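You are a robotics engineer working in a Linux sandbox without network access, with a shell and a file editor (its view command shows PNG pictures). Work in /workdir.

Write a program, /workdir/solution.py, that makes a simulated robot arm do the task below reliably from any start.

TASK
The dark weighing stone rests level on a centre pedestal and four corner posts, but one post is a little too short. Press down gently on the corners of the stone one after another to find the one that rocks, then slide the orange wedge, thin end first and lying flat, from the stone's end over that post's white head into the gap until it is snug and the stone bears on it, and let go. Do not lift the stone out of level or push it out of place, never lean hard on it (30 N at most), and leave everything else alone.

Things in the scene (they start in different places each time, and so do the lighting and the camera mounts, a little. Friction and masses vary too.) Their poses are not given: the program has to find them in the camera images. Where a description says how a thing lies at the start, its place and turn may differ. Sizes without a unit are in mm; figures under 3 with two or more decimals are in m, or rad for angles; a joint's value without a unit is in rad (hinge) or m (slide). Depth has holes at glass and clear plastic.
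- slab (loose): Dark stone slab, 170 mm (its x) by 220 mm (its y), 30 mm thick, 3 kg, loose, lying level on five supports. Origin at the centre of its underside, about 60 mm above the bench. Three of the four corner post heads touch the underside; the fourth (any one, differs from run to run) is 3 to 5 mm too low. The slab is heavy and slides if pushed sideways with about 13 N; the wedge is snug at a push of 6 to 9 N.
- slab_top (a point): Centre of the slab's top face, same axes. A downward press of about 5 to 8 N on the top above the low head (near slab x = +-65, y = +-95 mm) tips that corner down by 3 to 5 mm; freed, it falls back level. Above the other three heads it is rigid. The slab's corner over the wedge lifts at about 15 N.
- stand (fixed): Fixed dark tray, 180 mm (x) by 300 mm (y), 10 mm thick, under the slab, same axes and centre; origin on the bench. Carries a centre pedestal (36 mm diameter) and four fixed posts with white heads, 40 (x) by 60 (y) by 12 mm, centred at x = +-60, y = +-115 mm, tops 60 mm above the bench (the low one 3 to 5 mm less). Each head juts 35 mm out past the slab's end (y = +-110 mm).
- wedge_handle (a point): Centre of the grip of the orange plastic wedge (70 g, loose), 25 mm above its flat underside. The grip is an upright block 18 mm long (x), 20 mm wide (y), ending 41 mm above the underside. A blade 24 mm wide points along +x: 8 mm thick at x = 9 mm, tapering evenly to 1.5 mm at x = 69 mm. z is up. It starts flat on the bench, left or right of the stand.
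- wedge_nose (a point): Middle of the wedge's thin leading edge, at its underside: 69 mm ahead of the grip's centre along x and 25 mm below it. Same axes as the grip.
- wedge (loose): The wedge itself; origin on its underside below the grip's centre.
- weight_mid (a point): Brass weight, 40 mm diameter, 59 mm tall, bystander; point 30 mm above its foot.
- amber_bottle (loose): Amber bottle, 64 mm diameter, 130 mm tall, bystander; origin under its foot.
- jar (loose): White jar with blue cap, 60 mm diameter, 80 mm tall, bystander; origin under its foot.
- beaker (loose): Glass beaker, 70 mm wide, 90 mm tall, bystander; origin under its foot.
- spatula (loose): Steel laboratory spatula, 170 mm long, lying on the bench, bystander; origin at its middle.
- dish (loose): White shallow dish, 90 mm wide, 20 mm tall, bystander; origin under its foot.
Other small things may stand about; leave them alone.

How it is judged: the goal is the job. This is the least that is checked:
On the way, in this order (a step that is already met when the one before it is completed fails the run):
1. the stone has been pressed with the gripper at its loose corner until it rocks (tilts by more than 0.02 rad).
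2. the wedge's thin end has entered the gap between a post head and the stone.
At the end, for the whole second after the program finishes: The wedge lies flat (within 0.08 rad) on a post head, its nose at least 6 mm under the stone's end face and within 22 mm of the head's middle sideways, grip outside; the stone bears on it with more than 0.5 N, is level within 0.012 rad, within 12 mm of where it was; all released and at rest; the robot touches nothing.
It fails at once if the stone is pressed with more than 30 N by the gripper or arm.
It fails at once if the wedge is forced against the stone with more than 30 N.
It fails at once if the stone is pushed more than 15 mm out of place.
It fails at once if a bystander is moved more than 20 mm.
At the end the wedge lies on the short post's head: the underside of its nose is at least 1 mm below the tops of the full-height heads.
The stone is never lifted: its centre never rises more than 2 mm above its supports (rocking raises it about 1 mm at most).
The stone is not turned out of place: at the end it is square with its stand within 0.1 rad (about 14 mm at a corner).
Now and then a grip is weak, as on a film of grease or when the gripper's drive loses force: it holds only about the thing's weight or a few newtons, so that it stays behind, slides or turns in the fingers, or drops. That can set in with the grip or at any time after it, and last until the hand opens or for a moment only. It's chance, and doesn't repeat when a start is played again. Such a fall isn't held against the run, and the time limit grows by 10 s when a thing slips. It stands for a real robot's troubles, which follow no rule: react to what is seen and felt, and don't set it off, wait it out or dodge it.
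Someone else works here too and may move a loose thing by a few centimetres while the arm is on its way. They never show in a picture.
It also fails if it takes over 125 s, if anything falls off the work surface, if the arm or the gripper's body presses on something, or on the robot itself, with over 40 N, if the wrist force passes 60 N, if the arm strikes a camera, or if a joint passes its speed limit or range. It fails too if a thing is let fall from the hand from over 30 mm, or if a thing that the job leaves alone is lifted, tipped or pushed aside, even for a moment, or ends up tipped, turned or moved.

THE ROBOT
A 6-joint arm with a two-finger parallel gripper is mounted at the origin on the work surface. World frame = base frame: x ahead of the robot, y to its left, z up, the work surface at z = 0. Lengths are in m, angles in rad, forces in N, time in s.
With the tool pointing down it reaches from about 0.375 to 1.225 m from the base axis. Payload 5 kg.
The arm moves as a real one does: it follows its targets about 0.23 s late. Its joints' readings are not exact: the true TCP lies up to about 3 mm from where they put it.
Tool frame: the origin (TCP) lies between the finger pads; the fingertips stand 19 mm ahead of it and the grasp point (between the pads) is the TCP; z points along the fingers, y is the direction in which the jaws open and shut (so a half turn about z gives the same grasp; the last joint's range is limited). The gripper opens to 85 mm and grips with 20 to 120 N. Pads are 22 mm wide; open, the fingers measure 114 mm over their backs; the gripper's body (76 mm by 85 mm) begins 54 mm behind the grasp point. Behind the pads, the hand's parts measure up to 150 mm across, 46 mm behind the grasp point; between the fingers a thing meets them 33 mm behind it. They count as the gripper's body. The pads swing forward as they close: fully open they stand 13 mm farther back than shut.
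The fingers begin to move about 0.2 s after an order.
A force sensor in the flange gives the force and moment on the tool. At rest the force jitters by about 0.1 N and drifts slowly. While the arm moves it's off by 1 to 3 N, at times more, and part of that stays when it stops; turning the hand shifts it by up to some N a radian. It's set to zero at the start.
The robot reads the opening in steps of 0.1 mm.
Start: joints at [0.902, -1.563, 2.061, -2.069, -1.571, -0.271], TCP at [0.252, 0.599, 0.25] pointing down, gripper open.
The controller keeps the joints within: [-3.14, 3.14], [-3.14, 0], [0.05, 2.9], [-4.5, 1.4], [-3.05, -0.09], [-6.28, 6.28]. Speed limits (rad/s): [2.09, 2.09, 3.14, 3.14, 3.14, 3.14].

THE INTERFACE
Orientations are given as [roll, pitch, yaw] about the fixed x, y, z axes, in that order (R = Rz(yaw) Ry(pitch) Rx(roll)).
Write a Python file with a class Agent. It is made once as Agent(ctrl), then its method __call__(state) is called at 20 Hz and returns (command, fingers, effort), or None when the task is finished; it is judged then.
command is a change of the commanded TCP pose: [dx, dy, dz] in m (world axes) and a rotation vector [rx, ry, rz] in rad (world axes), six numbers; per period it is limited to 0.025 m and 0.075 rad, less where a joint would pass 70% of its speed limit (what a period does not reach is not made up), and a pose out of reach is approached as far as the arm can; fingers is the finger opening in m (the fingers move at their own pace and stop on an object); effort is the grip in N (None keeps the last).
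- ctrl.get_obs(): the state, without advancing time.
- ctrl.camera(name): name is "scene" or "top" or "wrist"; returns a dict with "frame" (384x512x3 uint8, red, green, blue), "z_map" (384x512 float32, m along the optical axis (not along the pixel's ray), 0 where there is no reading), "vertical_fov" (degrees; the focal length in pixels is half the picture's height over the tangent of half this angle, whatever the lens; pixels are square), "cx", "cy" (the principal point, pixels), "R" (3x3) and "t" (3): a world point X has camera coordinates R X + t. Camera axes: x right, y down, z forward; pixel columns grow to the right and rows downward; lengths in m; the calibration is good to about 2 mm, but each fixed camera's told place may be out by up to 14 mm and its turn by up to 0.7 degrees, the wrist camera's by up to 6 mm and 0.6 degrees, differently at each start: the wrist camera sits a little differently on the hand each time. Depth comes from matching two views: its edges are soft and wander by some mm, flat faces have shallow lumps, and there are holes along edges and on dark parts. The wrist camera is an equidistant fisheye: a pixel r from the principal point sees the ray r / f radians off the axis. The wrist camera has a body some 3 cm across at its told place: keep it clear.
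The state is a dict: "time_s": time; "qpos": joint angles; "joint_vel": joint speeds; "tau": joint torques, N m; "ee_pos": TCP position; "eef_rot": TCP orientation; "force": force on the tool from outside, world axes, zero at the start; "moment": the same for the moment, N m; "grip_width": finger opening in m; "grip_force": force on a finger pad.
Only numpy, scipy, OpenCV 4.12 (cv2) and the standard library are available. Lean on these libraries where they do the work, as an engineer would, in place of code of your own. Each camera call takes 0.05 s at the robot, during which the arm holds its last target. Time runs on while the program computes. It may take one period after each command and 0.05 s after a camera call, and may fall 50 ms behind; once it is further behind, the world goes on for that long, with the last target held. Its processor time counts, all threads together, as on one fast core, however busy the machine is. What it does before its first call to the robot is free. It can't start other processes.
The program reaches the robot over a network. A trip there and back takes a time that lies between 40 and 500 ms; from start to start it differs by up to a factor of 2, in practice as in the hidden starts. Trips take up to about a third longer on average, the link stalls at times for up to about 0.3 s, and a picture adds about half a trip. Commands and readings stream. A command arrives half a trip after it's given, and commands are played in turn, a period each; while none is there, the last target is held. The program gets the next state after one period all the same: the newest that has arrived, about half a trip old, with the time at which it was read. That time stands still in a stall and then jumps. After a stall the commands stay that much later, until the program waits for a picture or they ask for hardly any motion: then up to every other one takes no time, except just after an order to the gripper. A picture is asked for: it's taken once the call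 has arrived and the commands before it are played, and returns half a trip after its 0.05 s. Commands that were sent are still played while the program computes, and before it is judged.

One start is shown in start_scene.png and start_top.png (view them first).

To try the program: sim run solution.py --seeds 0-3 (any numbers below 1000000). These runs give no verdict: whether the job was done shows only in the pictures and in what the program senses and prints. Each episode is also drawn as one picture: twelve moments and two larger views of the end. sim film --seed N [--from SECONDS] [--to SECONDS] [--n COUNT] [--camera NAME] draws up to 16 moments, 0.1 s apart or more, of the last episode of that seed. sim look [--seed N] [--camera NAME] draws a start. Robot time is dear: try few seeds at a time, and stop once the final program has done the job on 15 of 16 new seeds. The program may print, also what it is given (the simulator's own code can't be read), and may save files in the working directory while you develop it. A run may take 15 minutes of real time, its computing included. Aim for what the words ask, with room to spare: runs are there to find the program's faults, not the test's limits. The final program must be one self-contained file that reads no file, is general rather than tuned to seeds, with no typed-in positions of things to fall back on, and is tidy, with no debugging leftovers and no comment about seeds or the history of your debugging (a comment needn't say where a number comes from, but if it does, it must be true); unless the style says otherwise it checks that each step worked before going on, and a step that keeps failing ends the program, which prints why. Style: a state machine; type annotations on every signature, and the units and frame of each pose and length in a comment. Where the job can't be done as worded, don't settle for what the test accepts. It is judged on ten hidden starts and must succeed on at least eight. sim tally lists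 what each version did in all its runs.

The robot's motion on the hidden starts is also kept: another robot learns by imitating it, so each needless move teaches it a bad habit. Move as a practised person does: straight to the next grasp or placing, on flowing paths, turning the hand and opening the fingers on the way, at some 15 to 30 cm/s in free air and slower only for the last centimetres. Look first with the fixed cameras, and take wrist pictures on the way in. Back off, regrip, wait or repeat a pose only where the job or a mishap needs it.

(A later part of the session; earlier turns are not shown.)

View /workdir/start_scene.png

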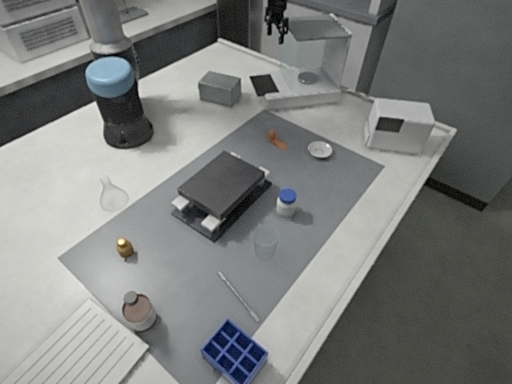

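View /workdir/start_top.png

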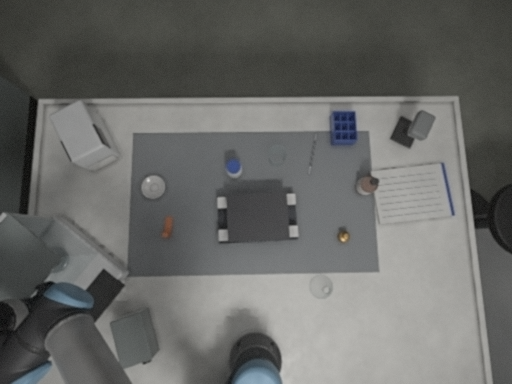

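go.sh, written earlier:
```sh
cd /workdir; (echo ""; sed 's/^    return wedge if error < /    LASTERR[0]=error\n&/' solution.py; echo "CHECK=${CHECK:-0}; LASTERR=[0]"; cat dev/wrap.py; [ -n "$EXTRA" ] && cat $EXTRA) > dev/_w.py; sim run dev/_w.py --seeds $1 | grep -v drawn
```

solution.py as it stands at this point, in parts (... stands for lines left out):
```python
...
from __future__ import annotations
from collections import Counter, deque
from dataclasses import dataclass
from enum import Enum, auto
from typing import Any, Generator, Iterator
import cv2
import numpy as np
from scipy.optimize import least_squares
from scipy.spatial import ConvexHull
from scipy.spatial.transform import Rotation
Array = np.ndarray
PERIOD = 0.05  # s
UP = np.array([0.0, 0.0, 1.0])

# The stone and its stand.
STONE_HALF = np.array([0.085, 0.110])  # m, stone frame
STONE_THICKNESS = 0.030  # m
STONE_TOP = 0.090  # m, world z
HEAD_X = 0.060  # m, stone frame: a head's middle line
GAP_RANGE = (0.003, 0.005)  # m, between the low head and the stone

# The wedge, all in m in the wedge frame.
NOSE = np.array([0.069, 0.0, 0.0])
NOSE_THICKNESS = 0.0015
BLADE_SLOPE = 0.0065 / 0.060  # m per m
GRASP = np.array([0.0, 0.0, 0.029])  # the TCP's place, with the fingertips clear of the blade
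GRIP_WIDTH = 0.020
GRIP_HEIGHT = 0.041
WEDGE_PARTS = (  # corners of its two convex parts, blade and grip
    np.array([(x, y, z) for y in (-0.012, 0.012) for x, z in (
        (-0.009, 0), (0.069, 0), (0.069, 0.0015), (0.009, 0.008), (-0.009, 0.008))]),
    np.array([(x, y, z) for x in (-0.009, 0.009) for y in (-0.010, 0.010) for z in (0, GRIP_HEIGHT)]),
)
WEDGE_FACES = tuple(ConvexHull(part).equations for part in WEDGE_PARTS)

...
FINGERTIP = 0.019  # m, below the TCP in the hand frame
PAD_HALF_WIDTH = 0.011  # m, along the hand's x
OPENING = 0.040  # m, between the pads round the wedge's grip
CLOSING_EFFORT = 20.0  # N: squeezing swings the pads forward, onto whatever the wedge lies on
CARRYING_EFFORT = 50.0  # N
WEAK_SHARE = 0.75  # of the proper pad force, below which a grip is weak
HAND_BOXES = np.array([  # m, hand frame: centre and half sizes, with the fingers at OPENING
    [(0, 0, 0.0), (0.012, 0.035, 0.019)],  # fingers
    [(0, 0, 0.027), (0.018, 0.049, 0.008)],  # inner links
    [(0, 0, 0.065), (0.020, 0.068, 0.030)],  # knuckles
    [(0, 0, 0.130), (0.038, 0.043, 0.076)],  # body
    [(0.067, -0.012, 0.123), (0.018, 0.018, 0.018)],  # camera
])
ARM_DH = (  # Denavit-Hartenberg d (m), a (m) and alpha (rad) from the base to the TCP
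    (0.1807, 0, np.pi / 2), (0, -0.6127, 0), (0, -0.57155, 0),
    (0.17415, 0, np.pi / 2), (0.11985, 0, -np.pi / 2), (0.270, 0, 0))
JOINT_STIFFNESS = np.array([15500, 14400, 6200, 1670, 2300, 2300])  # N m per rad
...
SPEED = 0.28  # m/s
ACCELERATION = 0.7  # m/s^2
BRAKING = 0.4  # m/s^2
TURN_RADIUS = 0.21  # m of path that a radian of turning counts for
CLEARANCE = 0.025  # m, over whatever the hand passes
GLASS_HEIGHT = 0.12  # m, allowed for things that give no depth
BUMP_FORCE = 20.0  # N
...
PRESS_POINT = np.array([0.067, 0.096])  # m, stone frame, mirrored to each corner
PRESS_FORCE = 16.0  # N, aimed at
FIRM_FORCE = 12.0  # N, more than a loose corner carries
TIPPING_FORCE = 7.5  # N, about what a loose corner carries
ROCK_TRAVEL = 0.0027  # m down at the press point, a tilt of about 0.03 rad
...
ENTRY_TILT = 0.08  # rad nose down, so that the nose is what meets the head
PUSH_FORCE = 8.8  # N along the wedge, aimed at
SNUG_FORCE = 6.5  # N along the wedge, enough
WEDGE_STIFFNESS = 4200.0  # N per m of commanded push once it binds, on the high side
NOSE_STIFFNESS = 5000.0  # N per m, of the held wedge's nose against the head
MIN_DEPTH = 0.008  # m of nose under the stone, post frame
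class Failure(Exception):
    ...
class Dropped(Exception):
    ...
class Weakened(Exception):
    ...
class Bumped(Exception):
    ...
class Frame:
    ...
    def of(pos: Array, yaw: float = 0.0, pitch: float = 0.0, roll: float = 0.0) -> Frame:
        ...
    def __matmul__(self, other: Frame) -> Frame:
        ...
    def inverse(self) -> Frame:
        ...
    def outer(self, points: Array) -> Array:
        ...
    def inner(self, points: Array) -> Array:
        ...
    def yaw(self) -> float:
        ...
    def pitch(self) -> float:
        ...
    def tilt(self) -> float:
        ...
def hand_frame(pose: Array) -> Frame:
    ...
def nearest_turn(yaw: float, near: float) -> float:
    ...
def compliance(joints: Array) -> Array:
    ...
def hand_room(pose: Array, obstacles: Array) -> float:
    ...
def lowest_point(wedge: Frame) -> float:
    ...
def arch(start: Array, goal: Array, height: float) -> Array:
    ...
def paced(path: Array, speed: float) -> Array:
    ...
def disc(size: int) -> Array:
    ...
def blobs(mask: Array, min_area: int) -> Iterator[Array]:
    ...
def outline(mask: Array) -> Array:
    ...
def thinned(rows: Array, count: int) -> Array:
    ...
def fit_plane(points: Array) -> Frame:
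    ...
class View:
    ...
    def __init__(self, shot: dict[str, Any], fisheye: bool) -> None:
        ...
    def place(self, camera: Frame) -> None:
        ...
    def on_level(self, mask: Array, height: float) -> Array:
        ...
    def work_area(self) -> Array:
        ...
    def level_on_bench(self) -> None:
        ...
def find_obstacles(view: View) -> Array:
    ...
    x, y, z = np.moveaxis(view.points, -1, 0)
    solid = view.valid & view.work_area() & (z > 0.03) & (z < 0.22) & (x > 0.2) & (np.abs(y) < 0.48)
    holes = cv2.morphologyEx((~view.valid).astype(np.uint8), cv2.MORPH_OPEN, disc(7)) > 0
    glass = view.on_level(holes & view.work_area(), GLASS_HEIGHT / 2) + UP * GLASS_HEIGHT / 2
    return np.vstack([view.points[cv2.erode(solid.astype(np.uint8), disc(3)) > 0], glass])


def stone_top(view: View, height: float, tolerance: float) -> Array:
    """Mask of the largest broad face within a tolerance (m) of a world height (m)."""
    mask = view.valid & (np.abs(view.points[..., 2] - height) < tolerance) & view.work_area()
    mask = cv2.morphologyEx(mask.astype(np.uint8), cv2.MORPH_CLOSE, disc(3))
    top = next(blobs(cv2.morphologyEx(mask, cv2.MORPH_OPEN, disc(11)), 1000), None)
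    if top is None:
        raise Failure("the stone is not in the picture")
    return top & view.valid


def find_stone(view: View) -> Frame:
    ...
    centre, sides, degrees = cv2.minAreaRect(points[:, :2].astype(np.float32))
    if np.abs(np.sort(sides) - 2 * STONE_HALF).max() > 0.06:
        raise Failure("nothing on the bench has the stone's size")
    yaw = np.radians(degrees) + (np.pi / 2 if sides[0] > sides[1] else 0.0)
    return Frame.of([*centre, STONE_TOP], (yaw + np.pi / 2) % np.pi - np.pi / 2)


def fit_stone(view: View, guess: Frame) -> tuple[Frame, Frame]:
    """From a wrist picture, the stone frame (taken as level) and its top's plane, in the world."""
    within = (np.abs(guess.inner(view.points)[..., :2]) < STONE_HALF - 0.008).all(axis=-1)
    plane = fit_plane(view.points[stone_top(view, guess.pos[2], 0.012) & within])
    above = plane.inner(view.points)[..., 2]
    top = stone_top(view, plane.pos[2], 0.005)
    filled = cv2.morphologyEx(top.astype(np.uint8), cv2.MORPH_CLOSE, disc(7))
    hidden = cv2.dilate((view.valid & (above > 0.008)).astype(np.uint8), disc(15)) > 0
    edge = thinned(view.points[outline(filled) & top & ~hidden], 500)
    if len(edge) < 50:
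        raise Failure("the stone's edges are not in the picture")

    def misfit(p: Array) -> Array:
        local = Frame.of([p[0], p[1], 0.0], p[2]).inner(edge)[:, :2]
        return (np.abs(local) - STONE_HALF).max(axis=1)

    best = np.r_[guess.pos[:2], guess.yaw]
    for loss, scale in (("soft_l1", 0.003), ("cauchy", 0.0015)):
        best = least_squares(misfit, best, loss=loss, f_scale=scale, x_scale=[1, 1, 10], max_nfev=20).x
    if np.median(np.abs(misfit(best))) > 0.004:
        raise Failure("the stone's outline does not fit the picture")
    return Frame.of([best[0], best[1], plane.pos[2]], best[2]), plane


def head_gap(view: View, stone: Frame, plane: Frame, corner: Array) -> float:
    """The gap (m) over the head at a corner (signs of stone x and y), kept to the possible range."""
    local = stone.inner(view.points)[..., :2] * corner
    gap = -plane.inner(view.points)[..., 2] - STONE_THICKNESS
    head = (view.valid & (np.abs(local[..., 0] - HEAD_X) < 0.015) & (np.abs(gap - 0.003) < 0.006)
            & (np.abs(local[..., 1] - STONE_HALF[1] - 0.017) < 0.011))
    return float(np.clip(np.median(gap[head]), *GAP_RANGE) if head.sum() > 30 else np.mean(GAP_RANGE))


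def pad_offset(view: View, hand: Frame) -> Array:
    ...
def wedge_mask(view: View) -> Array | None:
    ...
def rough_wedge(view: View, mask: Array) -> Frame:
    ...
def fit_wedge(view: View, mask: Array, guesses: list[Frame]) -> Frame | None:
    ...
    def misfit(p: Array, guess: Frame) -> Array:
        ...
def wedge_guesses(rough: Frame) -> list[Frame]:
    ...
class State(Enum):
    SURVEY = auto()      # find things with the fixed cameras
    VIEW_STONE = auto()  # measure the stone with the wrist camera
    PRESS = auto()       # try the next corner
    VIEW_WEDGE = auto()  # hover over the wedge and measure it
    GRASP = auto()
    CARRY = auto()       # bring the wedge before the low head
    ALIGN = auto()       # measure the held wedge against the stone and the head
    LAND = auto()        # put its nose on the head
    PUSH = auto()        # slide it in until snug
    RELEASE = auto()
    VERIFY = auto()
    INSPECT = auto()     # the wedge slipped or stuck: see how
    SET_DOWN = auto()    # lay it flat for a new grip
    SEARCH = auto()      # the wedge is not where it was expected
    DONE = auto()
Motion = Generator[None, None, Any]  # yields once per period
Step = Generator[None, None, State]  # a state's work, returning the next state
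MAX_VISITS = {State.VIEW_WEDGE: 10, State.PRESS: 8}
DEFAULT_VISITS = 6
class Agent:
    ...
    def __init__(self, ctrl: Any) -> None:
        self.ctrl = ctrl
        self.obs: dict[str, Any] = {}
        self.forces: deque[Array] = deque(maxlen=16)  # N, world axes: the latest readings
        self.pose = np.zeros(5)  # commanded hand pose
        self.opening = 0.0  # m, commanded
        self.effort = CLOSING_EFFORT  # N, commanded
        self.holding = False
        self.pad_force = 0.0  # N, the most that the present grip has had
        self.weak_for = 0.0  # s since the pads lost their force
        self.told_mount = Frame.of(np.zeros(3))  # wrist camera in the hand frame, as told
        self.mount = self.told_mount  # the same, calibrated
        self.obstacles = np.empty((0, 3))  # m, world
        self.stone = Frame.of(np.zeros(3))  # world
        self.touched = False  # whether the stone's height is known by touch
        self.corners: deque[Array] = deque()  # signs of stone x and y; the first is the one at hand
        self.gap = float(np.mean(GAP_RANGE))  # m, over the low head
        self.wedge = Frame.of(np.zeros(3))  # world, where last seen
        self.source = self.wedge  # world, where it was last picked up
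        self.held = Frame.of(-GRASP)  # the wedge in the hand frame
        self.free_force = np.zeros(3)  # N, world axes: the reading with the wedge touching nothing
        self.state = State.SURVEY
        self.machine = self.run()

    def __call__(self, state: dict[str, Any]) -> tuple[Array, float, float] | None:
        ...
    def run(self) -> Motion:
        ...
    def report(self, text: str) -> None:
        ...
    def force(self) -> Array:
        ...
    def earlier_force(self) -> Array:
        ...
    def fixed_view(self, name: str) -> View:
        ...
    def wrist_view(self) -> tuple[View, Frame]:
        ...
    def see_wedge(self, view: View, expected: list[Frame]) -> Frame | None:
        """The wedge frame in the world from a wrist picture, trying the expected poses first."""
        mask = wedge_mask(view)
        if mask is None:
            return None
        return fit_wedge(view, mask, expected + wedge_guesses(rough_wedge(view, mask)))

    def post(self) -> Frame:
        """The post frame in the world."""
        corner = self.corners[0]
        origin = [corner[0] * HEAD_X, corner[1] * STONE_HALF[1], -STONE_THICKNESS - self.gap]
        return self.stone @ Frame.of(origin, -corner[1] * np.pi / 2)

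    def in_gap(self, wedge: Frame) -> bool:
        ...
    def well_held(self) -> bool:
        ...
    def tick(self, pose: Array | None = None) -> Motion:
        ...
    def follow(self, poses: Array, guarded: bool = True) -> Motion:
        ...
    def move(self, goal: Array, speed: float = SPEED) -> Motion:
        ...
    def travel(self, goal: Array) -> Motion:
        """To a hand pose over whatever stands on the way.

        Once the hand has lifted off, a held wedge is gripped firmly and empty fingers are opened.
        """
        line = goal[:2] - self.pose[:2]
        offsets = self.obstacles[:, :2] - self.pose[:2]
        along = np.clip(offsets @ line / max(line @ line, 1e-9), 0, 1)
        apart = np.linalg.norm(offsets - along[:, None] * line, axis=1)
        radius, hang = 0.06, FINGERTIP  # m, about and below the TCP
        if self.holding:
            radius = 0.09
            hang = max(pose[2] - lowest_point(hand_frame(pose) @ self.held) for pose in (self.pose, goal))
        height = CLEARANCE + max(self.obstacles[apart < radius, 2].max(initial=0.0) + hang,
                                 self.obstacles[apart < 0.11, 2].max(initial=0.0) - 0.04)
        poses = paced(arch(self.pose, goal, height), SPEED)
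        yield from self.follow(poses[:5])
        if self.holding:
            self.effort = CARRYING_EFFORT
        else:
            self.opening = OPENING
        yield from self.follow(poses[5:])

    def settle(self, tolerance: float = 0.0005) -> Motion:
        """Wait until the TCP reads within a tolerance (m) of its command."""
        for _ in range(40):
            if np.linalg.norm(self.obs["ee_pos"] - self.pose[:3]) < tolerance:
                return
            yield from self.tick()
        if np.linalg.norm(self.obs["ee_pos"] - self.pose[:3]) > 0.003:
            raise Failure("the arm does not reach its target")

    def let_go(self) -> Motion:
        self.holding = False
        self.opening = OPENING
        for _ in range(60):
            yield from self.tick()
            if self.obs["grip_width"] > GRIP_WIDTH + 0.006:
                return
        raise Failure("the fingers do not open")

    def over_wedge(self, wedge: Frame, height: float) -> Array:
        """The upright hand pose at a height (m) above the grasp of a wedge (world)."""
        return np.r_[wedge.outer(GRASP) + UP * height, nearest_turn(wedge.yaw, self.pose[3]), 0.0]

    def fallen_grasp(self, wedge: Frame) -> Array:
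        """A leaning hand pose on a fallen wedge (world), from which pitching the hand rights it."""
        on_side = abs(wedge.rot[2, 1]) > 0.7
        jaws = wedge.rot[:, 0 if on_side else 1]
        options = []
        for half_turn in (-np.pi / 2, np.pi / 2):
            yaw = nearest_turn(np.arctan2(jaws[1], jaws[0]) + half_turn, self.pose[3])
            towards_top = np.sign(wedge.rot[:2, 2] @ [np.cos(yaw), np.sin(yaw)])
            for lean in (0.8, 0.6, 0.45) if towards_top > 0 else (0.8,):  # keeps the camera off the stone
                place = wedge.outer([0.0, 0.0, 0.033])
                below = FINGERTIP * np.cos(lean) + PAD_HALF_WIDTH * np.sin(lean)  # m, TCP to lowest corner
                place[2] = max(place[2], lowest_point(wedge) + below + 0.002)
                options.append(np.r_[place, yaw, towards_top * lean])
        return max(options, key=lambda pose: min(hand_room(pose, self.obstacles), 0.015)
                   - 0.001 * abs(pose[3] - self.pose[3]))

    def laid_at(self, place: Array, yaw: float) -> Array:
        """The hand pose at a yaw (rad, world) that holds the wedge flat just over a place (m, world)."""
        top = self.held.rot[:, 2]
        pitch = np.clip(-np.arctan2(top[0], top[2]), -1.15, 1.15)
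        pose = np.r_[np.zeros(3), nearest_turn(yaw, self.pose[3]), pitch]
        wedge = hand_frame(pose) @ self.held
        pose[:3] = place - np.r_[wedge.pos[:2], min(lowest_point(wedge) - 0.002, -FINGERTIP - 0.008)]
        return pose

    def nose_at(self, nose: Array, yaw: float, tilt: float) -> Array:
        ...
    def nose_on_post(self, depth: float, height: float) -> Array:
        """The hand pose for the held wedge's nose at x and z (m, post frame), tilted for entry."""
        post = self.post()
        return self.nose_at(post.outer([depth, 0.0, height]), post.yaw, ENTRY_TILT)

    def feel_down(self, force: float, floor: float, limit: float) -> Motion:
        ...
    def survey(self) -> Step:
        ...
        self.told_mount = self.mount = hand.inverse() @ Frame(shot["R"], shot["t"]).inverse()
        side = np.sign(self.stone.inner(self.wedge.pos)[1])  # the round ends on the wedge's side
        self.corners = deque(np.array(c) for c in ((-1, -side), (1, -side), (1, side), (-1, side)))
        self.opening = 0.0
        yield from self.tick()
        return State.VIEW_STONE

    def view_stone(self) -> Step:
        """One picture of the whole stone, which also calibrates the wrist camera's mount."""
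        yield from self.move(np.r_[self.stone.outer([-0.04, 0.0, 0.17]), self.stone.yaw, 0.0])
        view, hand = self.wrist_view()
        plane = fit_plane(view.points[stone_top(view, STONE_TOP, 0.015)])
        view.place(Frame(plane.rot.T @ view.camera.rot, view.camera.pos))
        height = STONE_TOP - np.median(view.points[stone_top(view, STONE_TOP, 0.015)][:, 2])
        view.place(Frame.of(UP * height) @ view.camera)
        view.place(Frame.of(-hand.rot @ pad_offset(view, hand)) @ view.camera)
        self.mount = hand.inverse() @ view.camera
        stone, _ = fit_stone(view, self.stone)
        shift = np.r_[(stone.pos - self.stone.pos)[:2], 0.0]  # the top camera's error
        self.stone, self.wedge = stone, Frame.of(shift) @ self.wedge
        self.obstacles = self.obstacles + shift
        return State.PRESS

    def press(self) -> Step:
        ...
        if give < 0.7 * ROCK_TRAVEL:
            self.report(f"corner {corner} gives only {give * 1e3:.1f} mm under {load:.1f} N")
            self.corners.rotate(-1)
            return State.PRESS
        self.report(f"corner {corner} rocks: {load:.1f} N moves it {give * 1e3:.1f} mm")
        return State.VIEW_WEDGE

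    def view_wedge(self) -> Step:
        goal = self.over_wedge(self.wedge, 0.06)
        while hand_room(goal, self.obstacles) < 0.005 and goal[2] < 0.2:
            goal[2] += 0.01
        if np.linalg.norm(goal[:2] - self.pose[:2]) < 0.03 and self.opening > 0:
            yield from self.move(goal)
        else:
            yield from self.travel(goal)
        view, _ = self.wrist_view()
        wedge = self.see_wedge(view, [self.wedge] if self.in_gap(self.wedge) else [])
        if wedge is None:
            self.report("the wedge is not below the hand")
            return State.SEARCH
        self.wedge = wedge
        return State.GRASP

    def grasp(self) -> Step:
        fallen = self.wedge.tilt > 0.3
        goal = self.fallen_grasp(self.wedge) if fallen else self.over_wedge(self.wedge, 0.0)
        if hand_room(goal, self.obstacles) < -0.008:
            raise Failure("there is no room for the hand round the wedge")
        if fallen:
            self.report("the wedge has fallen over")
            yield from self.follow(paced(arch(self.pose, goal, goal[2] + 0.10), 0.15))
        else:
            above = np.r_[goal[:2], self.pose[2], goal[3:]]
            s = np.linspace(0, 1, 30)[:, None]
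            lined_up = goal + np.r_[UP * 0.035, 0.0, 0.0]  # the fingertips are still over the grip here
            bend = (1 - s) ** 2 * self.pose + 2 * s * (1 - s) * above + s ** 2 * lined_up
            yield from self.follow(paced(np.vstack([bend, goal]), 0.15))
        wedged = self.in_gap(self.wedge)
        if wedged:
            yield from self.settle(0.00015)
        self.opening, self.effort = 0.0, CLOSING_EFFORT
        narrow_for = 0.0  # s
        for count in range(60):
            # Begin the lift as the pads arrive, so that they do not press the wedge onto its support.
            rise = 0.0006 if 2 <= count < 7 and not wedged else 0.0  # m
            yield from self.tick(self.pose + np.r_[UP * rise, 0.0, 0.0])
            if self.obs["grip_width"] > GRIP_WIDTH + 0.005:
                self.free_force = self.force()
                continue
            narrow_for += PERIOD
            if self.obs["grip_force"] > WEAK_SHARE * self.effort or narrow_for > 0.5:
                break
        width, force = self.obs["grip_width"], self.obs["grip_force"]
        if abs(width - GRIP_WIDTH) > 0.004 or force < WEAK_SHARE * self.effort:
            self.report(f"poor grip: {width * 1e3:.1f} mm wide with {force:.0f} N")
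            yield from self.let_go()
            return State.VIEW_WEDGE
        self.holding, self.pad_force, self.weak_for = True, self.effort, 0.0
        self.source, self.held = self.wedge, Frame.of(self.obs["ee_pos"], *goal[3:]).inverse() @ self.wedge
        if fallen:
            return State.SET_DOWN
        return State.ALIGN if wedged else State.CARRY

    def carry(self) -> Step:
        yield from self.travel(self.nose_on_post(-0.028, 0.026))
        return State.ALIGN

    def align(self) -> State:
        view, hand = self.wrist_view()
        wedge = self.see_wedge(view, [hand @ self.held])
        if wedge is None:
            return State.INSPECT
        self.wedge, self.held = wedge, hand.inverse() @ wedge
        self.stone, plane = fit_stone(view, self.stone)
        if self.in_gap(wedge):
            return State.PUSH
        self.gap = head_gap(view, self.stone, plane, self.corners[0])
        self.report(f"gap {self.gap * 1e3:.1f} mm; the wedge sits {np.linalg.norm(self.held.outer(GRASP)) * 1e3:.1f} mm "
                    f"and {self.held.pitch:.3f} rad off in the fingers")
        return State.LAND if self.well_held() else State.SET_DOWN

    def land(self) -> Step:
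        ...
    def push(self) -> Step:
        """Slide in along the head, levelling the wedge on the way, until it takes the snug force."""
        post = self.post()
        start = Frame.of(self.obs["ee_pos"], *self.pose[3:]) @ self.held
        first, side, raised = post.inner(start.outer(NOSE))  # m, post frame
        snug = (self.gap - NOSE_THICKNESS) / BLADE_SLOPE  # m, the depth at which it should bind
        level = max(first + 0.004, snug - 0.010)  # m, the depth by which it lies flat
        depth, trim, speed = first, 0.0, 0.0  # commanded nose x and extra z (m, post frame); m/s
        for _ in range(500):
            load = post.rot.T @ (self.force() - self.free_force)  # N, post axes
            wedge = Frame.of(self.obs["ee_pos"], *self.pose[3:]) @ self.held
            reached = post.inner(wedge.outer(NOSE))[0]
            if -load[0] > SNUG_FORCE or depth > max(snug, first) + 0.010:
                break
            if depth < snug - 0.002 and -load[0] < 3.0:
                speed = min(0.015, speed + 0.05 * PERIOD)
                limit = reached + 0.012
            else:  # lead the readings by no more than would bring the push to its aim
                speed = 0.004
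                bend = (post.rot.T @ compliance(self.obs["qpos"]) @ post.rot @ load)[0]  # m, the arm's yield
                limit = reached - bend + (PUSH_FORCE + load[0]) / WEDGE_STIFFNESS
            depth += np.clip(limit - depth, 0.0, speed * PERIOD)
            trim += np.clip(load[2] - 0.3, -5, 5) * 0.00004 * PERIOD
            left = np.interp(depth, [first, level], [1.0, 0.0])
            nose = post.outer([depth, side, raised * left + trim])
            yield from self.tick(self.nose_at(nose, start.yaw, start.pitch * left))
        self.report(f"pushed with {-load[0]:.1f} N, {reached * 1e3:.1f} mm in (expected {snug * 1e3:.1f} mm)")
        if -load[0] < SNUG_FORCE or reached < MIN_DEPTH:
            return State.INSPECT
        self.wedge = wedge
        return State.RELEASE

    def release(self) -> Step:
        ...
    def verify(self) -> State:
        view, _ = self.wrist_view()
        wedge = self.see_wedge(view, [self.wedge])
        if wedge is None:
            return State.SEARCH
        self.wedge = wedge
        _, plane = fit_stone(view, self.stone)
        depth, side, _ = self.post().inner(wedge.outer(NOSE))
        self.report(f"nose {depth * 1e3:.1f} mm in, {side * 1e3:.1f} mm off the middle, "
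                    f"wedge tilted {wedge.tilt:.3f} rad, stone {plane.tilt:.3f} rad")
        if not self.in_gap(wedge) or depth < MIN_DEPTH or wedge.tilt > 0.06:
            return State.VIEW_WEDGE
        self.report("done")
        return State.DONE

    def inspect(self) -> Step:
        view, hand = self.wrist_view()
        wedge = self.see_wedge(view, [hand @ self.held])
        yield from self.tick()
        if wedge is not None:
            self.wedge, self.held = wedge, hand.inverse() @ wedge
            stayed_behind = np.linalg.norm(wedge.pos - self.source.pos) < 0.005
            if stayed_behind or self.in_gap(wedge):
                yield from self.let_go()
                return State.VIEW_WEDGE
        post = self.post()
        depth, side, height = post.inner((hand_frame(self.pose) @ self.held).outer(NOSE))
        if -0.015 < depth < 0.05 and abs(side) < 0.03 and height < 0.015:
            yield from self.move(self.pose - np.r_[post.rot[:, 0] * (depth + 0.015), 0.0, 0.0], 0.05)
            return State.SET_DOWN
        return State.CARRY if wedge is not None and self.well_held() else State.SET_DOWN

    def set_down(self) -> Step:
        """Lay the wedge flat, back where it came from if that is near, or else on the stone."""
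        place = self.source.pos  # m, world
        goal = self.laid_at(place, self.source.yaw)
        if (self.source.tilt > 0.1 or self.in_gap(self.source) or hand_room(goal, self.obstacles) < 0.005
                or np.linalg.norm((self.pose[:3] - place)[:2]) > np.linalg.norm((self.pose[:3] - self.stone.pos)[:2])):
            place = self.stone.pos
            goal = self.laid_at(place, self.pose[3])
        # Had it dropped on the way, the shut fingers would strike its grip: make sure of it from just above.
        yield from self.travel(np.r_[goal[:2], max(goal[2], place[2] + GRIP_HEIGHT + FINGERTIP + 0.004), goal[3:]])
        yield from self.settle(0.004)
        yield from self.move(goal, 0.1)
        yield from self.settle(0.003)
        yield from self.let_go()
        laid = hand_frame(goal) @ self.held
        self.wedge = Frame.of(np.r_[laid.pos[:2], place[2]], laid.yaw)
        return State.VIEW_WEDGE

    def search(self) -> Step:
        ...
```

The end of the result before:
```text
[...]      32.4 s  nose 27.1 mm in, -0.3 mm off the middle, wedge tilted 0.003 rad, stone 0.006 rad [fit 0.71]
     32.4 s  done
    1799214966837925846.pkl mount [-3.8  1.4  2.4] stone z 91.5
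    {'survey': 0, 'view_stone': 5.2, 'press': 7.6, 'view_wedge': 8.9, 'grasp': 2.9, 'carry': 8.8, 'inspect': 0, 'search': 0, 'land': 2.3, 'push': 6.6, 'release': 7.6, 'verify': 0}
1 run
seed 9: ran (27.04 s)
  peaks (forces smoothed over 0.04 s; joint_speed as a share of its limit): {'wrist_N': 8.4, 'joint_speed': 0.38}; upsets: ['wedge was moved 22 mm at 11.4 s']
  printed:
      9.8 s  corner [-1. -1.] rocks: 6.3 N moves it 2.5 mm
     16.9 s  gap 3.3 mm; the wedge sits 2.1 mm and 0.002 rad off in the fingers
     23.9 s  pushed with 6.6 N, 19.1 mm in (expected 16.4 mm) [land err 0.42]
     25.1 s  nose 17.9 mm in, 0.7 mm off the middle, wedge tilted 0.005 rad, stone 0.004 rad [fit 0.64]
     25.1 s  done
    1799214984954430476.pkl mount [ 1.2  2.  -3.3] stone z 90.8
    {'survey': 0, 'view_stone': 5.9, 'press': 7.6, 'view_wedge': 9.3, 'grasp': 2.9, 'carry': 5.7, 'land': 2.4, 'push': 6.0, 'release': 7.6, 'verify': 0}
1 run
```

```bash
cd /workdir; cat > dev/pics.py <<'E'
import pickle,glob,sys,numpy as np,cv2
ims=[]
for a in sys.argv[1:]:
    fn=sorted(glob.glob('data/r_*'))[int(a)] if len(a)<5 else glob.glob(f'data/r_*{a}*')[0]
    L,pics,*_=pickle.load(open(fn,'rb'))
    for tag,n,c,t in pics:
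        if tag in('survey','view_stone','press'):continue
        im=c['frame'][...,::-1].copy();cv2.putText(im,f'{tag} {t:.1f}',(5,375),0,.7,(0,255,255),2);ims.append(im)
while len(ims)%4:ims.append(ims[0]*0)
cv2.imwrite('m.png',np.vstack([np.hstack(ims[i:i+4]) for i in range(0,len(ims),4)]))
E
python3 dev/pics.py -3 -2
```

View /workdir/m.png

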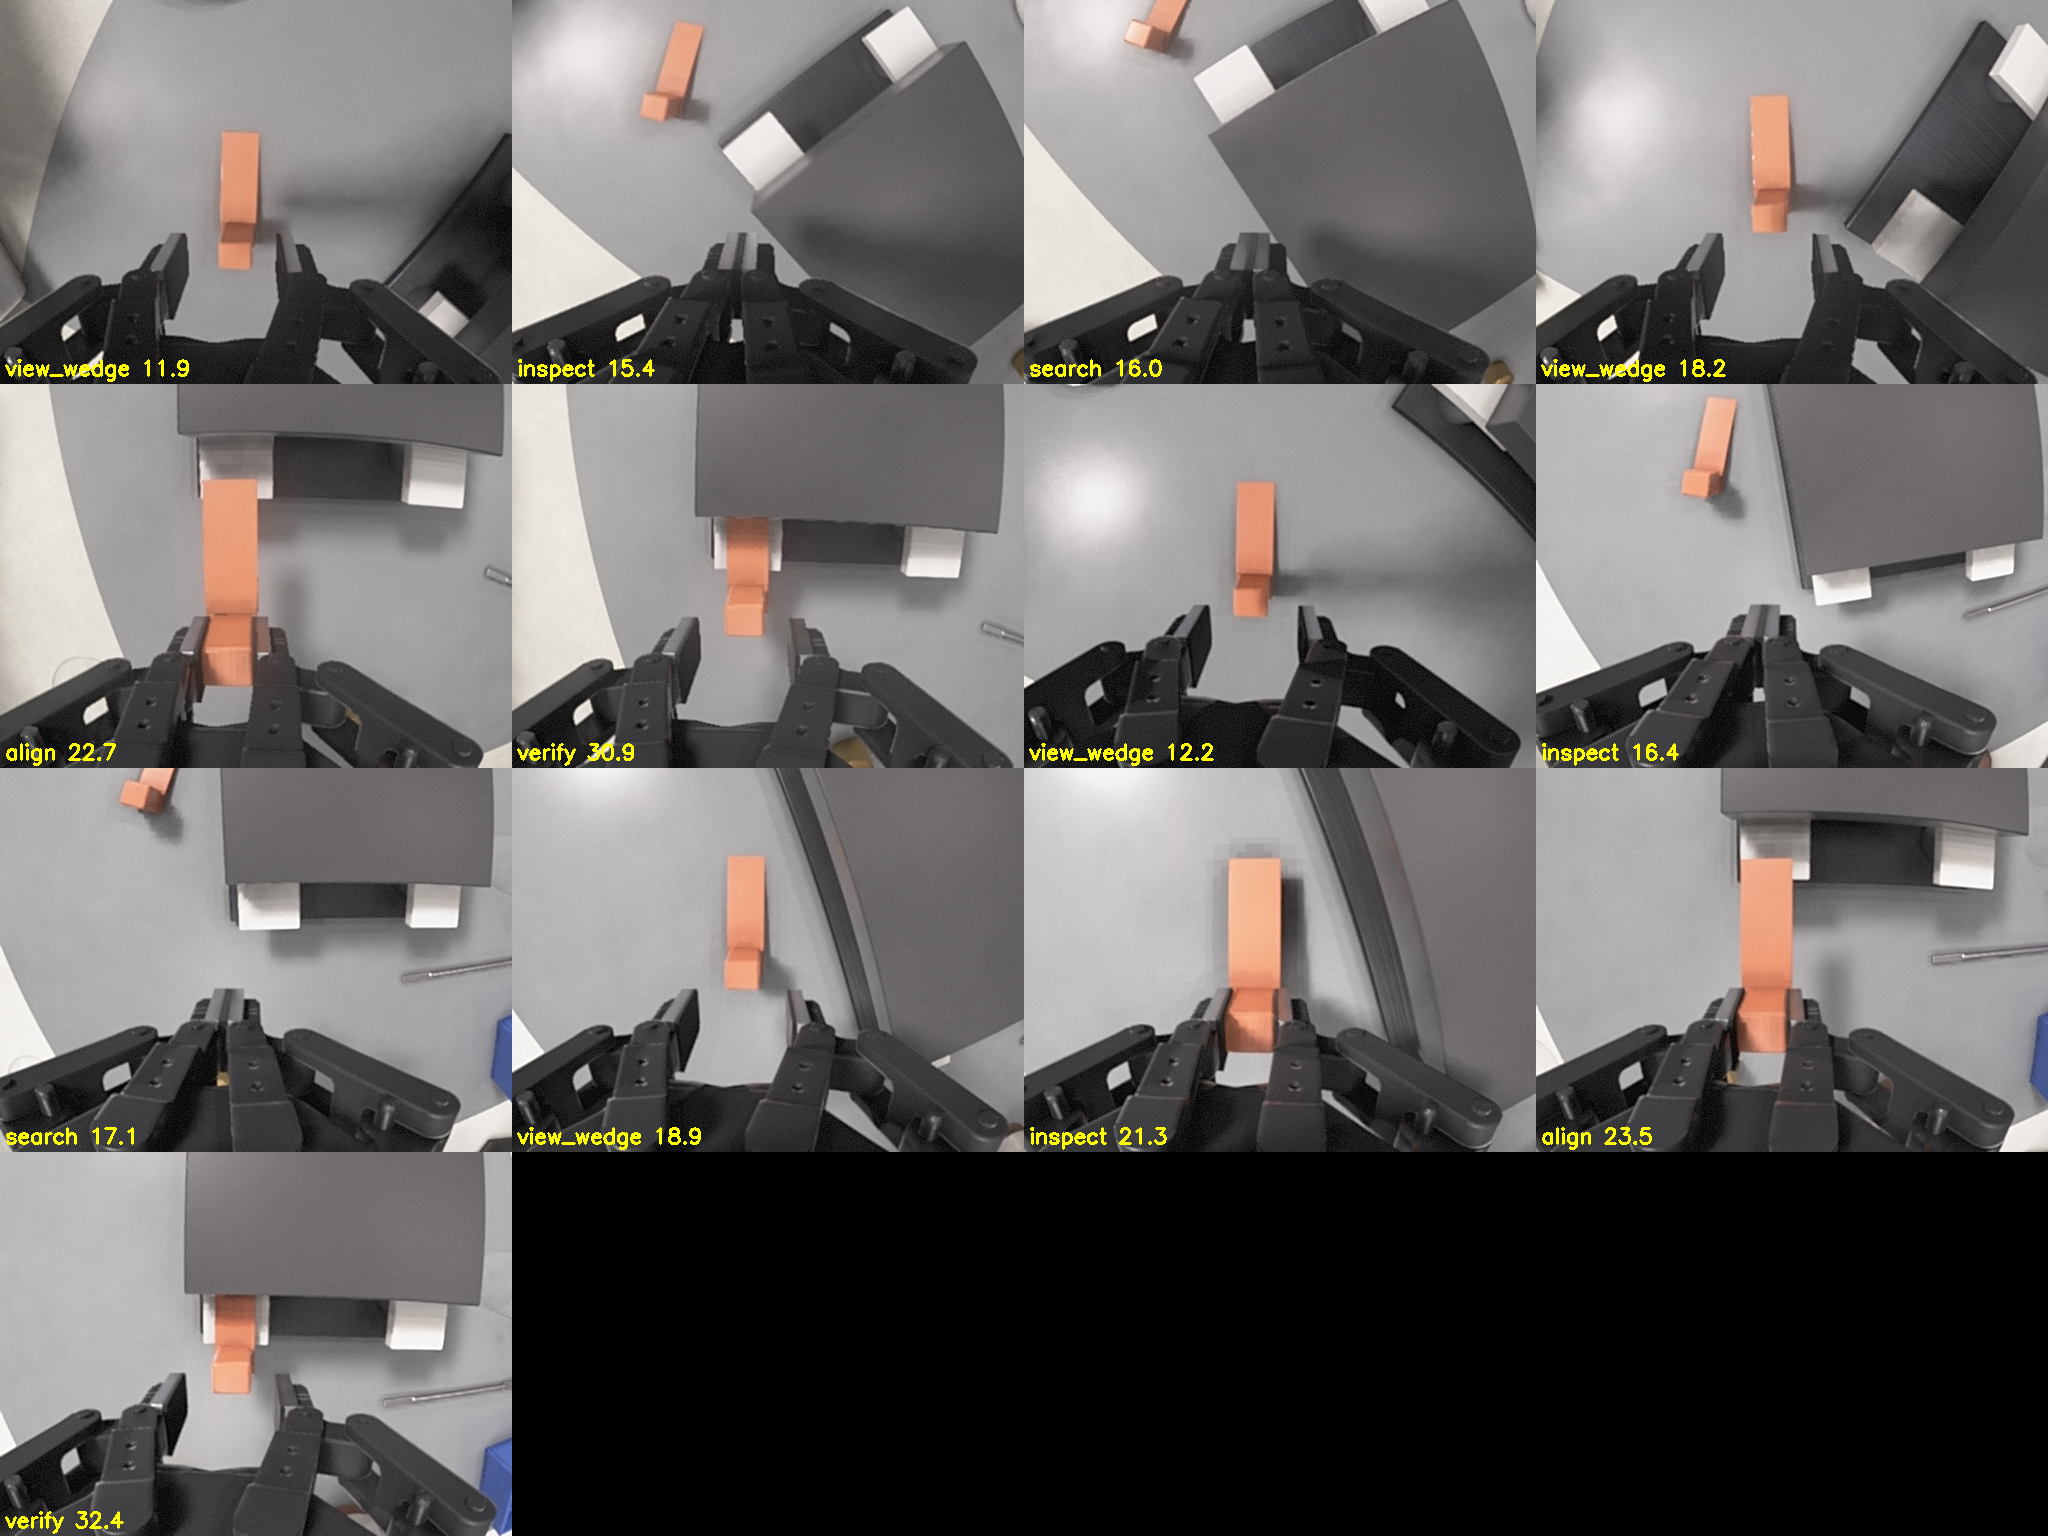

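```bash
cd /workdir; cat > dev/prof.py <<'E'
import pickle,glob,sys,numpy as np
sys.path.insert(0,'.')
from solution import *
for fn in sorted(glob.glob('data/r_*'))[-3:-1]:
  L,pics,lines,m,tm=pickle.load(open(fn,'rb'));m=Frame(*m)
  for tag,n,c,t in pics:
    if tag in('verify',):
        v=View(c,True);v.place(m);ok=cv2.erode((v.depth<.16).astype('u1'),disc(3))>0;P=v.points[v.valid&ok]*1e3
        for z in range(-20,70,6):
            Q=P[(P[:,2]>z)&(P[:,2]<z+6)]
            if len(Q)>20:print(z,z+6,np.percentile(Q[:,1],[.5,99.5]).round(),np.percentile(Q[:,0],99).round())
        print()
E
python3 dev/prof.py
```

```text
-20 -14 [-61.  50.] 10.0
-14 -8 [-53.  70.] 11.0
-8 -2 [-56.  66.] 12.0
-2 4 [-56.  59.] 12.0
4 10 [-66.  64.] 12.0
10 16 [-70.  66.] 12.0
16 22 [-67.  64.] 12.0
22 28 [-69.  76.] 14.0
28 34 [-63.  64.] 14.0
34 40 [-58.  58.] 13.0
40 46 [-70.  60.] 16.0
46 52 [-64.  61.] 18.0
52 58 [-64.  59.] 18.0
58 64 [-63.  59.] 18.0
64 70 [-65.  57.] 18.0

-20 -14 [-42.  85.] 10.0
-14 -8 [-56.  68.] 11.0
-8 -2 [-65.  69.] 11.0
-2 4 [-54.  56.] 12.0
4 10 [-55.  72.] 11.0
10 16 [-57.  75.] 11.0
16 22 [-57.  65.] 12.0
22 28 [-63.  65.] 14.0
28 34 [-58.  63.] 14.0
34 40 [-57.  56.] 13.0
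40 46 [-64.  61.] 16.0
46 52 [-64.  64.] 18.0
52 58 [-65.  60.] 18.0
58 64 [-66.  59.] 18.0
64 70 [-68.  58.] 18.0
```

```bash
cd /workdir; sed -i "s/ok=cv2.erode((v.depth<.16).astype('u1'),disc(3))>0/ok=cv2.erode(((v.depth<.16)\&(v.colour.max(-1)<85)).astype('u1'),disc(9))>0/; s/('verify',)/('view_wedge',)/" dev/prof.py; python3 dev/prof.py | head -34
```

```text
-8 -2 [-31.  20.] 10.0
-2 4 [-32.  20.] 10.0
4 10 [-32.  21.] 11.0
10 16 [-31.  30.] 11.0
16 22 [-30.  28.] 12.0
22 28 [-40.  37.] 14.0
28 34 [-49.  48.] 14.0
34 40 [-51.  50.] 13.0
40 46 [-53.  52.] 17.0
46 52 [-55.  54.] 18.0
52 58 [-57.  55.] 18.0
58 64 [-59.  57.] 18.0
64 70 [-61.  57.] 18.0

-20 -14 [-141.  -91.] 53.0
-14 -8 [-165.  -92.] 38.0
-8 -2 [-31.  20.] 9.0
-2 4 [-32.  20.] 10.0
4 10 [-32.  20.] 10.0
10 16 [-32.  21.] 11.0
16 22 [-30.  28.] 12.0
22 28 [-40.  39.] 14.0
28 34 [-49.  45.] 14.0
34 40 [-51.  49.] 13.0
40 46 [-54.  52.] 16.0
46 52 [-55.  53.] 18.0
52 58 [-57.  55.] 18.0
58 64 [-59.  58.] 18.0
64 70 [-61.  57.] 18.0

-20 -14 [-145. -125.] 100.0
-14 -8 [-140.   21.] 99.0
-8 -2 [-31.  21.] 10.0
-2 4 [-32.  21.] 9.0
```

```bash
cd /workdir; python3 - <<'E'
s=open('solution.py').read()
def rep(a,b):
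    global s
    assert s.count(a)==1,(s.count(a),a)
    s=s.replace(a,b)
def between(a,b,new):
    global s
    i=s.index(a); j=s.index(b,i) if b else len(s)
    s=s[:i]+new+s[j:]
between("    [(0, 0, 0.0), (0.012","    [(0, 0, 0.130)",'''    [(0, 0, 0.003), (0.012, 0.034, 0.022)],  # fingers
    [(0, 0, 0.035), (0.017, 0.055, 0.010)],  # links
    [(0, 0, 0.070), (0.020, 0.065, 0.025)],  # knuckles
''')
rep("GAP_RANGE =","STAND_HALF = np.array([0.090, 0.150])  # m, stone frame\nGAP_RANGE =")
rep('''def stone_top(''','''def stand_points(stone: Frame) -> Array:
    """Points (m, world) on the tops of the stone, the heads and the tray, for a stone frame (world)."""
    boxes = [((0, 0, 0), STONE_HALF), ((0, 0, 0.010 - STONE_TOP), STAND_HALF)]  # m, stone frame: middle, half sizes
    boxes += [((x * HEAD_X, y * 0.115, -STONE_THICKNESS), (0.02, 0.03)) for x in (-1, 1) for y in (-1, 1)]
    points = []
    for middle, half in boxes:
        x, y = np.meshgrid(*(np.linspace(-h, h, int(h / 0.005) + 1) for h in half))
        points.append(np.c_[x.ravel(), y.ravel(), np.zeros(x.size)] + middle)
    return stone.outer(np.vstack(points))


def stone_top(''')
rep('''        self.obstacles = self.obstacles + shift
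''','''        others = self.obstacles + shift
        apart = (np.abs(stone.inner(others)[:, :2]) > STAND_HALF + 0.008).any(axis=1)
        self.obstacles = np.vstack([others[apart], stand_points(stone)])
''')
between("def fit_stone(","    top = stone_top(view, plane",'''def stone_plane(view: View, guess: Frame) -> Frame:
    """The plane (world) of the stone's top in a wrist picture, within a guessed stone frame (world)."""
    within = (np.abs(guess.inner(view.points)[..., :2]) < STONE_HALF - 0.004).all(axis=-1)
    return fit_plane(view.points[stone_top(view, guess.pos[2], 0.015) & within])


def fit_stone(view: View, guess: Frame) -> Frame:
    """The stone frame in the world, taken as level, from whatever a wrist picture shows of its outline."""
    height = stone_plane(view, guess).pos[2]  # m, world
''')
rep("    top = stone_top(view, plane.pos[2], 0.005)","    top = stone_top(view, height, 0.005)")
rep("(above > 0.008)","(view.points[..., 2] > height + 0.008)")
rep("plane.pos[2]], best[2]), plane","height], best[2])")
between("def head_gap(","    head = (",'''def head_gap(view: View, stone: Frame, corner: Array) -> float:
    """The gap (m) over the head at a corner (signs of stone x and y), kept to the possible range."""
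    local = stone.inner(view.points) * np.r_[corner, 1]
    gap = -local[..., 2] - STONE_THICKNESS
''')
rep("np.abs(local[..., 1] - STONE_HALF[1] - 0.017) < 0.011","np.abs(local[..., 1] - STONE_HALF[1] - 0.012) < 0.007")
between("        plane = fit_plane(view.points[stone_top(view, STONE_TOP, 0.015)])","        view.place(Frame.of(-hand.rot",'''        plane = stone_plane(view, self.stone)  # known to be level and at STONE_TOP
        height = STONE_TOP + plane.inner(view.camera.pos)[2]
        view.place(Frame(plane.rot.T @ view.camera.rot, np.r_[view.camera.pos[:2], height]))
''')
rep("stone, _ = fit_stone(view, self.stone)","stone = fit_stone(view, self.stone)")
rep("self.stone, plane = fit_stone(view, self.stone)","self.stone = fit_stone(view, self.stone)")
rep("head_gap(view, self.stone, plane, ","head_gap(view, self.stone, ")
rep("_, plane = fit_stone(view, self.stone)","plane = stone_plane(view, self.stone)")
rep("self.nose_on_post(-0.028, 0.026)","self.nose_on_post(-0.021, 0.024)")
between("    def fallen_grasp","    def laid_at",'''    def awkward_grasp(self, wedge: Frame) -> Array:
        """The hand pose with the most room on a fallen or hemmed-in wedge (world).

        The jaws close along a level axis of the wedge, and on a fallen one the hand leans
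        towards the grip's top, so that pitching the hand afterwards lays the wedge flat.
        """
        options = []
        for jaws in wedge.rot.T[:2]:
            if abs(jaws[2]) > max(0.35, np.abs(wedge.rot[2, :2]).min()):
                continue
            for quarter in (-np.pi / 2, np.pi / 2):
                yaw = nearest_turn(np.arctan2(jaws[1], jaws[0]) + quarter, self.pose[3])
                if wedge.tilt < FALLEN:
                    leans = (0.0, 0.4, -0.4, 0.7, -0.7)
                elif wedge.rot[:2, 2] @ [np.cos(yaw), np.sin(yaw)] > 0:
                    leans = (0.8, 0.6, 0.45)
                else:
                    leans = (-0.8,)  # any less would bring the camera low when the wedge is laid flat
                for lean in leans:
                    place = wedge.outer([0.0, 0.0, 0.032])
                    below = FINGERTIP * np.cos(lean) + PAD_HALF_WIDTH * abs(np.sin(lean))  # m, TCP to lowest corner
                    place[2] = max(place[2], lowest_point(wedge) + below + 0.001)
                    options.append(np.r_[place, yaw, lean])
        return max(options, key=lambda pose: min(hand_room(pose, self.obstacles), 0.008)
                   - 0.0002 * abs(pose[3] - self.pose[3]))

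''')
rep("WEDGE_PARTS = (","FALLEN = 0.3  # rad of tilt, beyond which it no longer lies flat\nWEDGE_PARTS = (")
between("    def view_wedge","        while hand_room",'''    def view_wedge(self) -> Step:
        if self.wedge_flat:
            goal = self.over_wedge(self.wedge, 0.06)
        else:  # high enough even if it stands on end
            goal = np.r_[self.wedge.pos[:2], lowest_point(self.wedge) + 0.125, self.pose[3], 0.0]
''')
between("        self.wedge = wedge\n        return State.GRASP","            above = np.r_[goal[:2]",'''        self.sighted(wedge)
        return State.GRASP

    def grasp(self) -> Step:
        wedged = self.in_gap(self.wedge)
        goal = self.over_wedge(self.wedge, 0.0)
        awkward = not wedged and (not self.wedge_flat or hand_room(goal, self.obstacles) < 0.0)
        if awkward:
            self.report("the wedge is hemmed in" if self.wedge_flat else "the wedge has fallen over")
            goal = self.awkward_grasp(self.wedge)
            if hand_room(goal, self.obstacles) < -0.003:
                raise Failure("there is no room for the hand round the wedge")
            yield from self.move(np.r_[self.pose[:2], max(self.pose[2], 0.13), self.pose[3:]])
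            yield from self.move(np.r_[goal[:2], self.pose[2], goal[3:]])
            yield from self.move(goal, 0.12)
        else:
''')
rep('''        wedged = self.in_gap(self.wedge)
        if wedged:
            yield from self.settle''','''        if wedged:
            yield from self.settle''')
rep("        if fallen:\n            return State.SET_DOWN","        if awkward:\n            return State.SET_DOWN")
rep('''        self.source = self.wedge  #''','''        self.wedge_flat = True  # whether it is known to lie flat there
        self.source = self.wedge  #''')
rep('''    def post(self)''','''    def sighted(self, wedge: Frame) -> None:
        """Note the wedge frame in the world."""
        self.wedge, self.wedge_flat = wedge, wedge.tilt < FALLEN

    def post(self)''')
rep("        self.wedge = wedge\n        plane =","        self.sighted(wedge)\n        plane =")
rep("self.wedge = Frame.of(np.r_[laid.pos[:2], place[2]], laid.yaw)","self.sighted(Frame.of(np.r_[laid.pos[:2], place[2]], laid.yaw))")
rep('''        goal = self.laid_at(place, self.source.yaw)
        if (self.source.tilt > 0.1 or''','''        goal = self.laid_at(place, self.source.yaw)
        if (self.source.tilt > 0.1 or self.held.rot[1, 1] < 0.9 or abs(goal[4]) > 0.6 or''')
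between("    def inspect(","        post = self.post()\n        depth, side, height = post.inner((hand",'''    def inspect(self) -> Step:
        view, hand = self.wrist_view()
        wedge = self.see_wedge(view, [hand @ self.held])
        if wedge is not None:
            self.sighted(wedge)
            self.held = hand.inverse() @ wedge
            dropped = np.linalg.norm(self.held.outer(GRASP)) > 0.04
            stayed_behind = np.linalg.norm(wedge.pos - self.source.pos) < 0.005
            if dropped or stayed_behind or self.in_gap(wedge):
                self.report("the wedge has dropped" if dropped else "letting go for a new grip")
                yield from self.let_go()
                return State.VIEW_WEDGE
        yield from self.tick()
''')
between("        self.opening = OPENING\n        yield from self.tick()\n        for _ in range(2)",None,'''        self.opening = OPENING
        yield from self.tick()
        for _ in range(2):
            wedge = self.see_wedge(self.wrist_view()[0], [])
            if wedge is not None:
                self.sighted(wedge)
                return State.VIEW_WEDGE
            for name in ("top", "scene"):
                view = self.fixed_view(name)
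                mask = wedge_mask(view)
                if mask is not None:
                    self.wedge, self.wedge_flat = rough_wedge(view, mask), False
                    return State.VIEW_WEDGE
            yield from self.move(np.r_[self.pose[:2], 0.28, self.pose[3], 0.0])
        raise Failure("the wedge is nowhere to be seen")
''')
open('solution.py','w').write(s)
E
inj(){ (echo "MODE='$1';TAG='$2';AT=$3;WIDTH=${5:-0}"; cat dev/inj.py) > dev/_x.py; EXTRA=dev/_x.py bash dev/go.sh $4; }
inj drop carry 20 9; inj drop land 2 5; inj loose push 5 9 0.0204; inj drop carry 24 7
```

```text
seed 9: ran (28.47 s, 0.4 s of it while the program computed)
  peaks (forces smoothed over 0.04 s; joint_speed as a share of its limit): {'wrist_N': 8.1, 'joint_speed': 0.65}; upsets: ['wedge was moved 22 mm at 11.3 s']
  printed:
      9.7 s  corner [-1. -1.] rocks: 6.2 N moves it 2.6 mm
     15.5 s  the grip has gone weak
     15.5 s  the wedge has dropped
     18.4 s  the wedge has fallen over
     26.9 s  giving up: the arm does not reach its target
    1799215099262131443.pkl mount [ 1.3  2.  -3.2] stone z 91.6
    {'survey': 0, 'view_stone': 5.9, 'press': 7.5, 'view_wedge': 8.8, 'grasp': 3.4, 'carry': 18.8, 'inspect': 3.7, 'set_down': 3.6}
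1 run
seed 5: ran (25.58 s, 0.9 s of it while the program computed)
  peaks (forces smoothed over 0.04 s; joint_speed as a share of its limit): {'wrist_N': 7.03, 'joint_speed': 0.37}
  printed:
     10.2 s  corner [-1. -1.] rocks: 6.7 N moves it 2.4 mm
     16.8 s  gap 4.1 mm; the wedge sits 1.9 mm and 0.001 rad off in the fingers
     18.2 s  the grip has gone weak
     18.9 s  the wedge left the fingers
     21.1 s  the wedge is not below the hand
     23.2 s  the wedge has fallen over
     23.2 s  giving up: there is no room for the hand round the wedge
    1799215117007650315.pkl mount [-3.8  1.3  2.4] stone z 91.4
    {'survey': 0, 'view_stone': 5.2, 'press': 7.7, 'view_wedge': 9.2, 'grasp': 3.6, 'carry': 5.5, 'land': 1.8, 'inspect': 0, 'search': 0}
1 run
seed 9: ran (57.11 s, 1.27 s of it while the program computed)
  peaks (forces smoothed over 0.04 s; joint_speed as a share of its limit): {'wrist_N': 10.15, 'joint_speed': 0.4}; upsets: ['wedge was moved 22 mm at 11.3 s']
  printed:
      9.7 s  corner [-1. -1.] rocks: 6.2 N moves it 2.6 mm
     16.7 s  gap 3.3 mm; the wedge sits 2.3 mm and -0.003 rad off in the fingers
     24.6 s  pushed with 0.2 N, 24.4 mm in (expected 16.2 mm) [land err 0.27]
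     30.7 s  the wedge is not below the hand
     33.6 s  the wedge has fallen over
     47.3 s  gap 3.3 mm; the wedge sits 2.2 mm and -0.004 rad off in the fingers
     53.8 s  pushed with 6.7 N, 18.3 mm in (expected 16.5 mm) [land err 0.03]
     55.1 s  nose 17.5 mm in, -0.2 mm off the middle, wedge tilted 0.013 rad, stone 0.005 rad [fit 0.64]
     55.1 s  done
    1799215156417833196.pkl mount [ 1.3  2.  -3.2] stone z 90.8
    {'survey': 0, 'view_stone': 5.9, 'press': 7.5, 'view_wedge': 8.8, 'grasp': 4.1, 'carry': 18.8, 'land': 1.6, 'push': 6.3, 'inspect': 3.1, 'set_down': 4.5, 'search': 0, 'release': 7.4, 'verify': 0}
1 run
seed 7: ran (22.14 s)
  peaks (forces smoothed over 0.04 s; joint_speed as a share of its limit): {'wrist_N': 13.39, 'joint_speed': 0.44}
  printed:
      8.4 s  corner [-1.  1.] is firm: 12.1 N moves it 0.1 mm
     12.4 s  corner [1. 1.] rocks: 6.5 N moves it 2.5 mm
     18.4 s  the grip has gone weak
     18.4 s  the wedge has dropped
     20.3 s  the wedge has fallen over
     20.3 s  giving up: there is no room for the hand round the wedge
    1799215171325182608.pkl mount [ 0.6 -2.   0.9] stone z 91.7
    {'survey': 0, 'view_stone': 5.1, 'press': 14.7, 'view_wedge': 9.9, 'grasp': 3.5, 'carry': 4.8, 'inspect': 2.4}
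1 run
```

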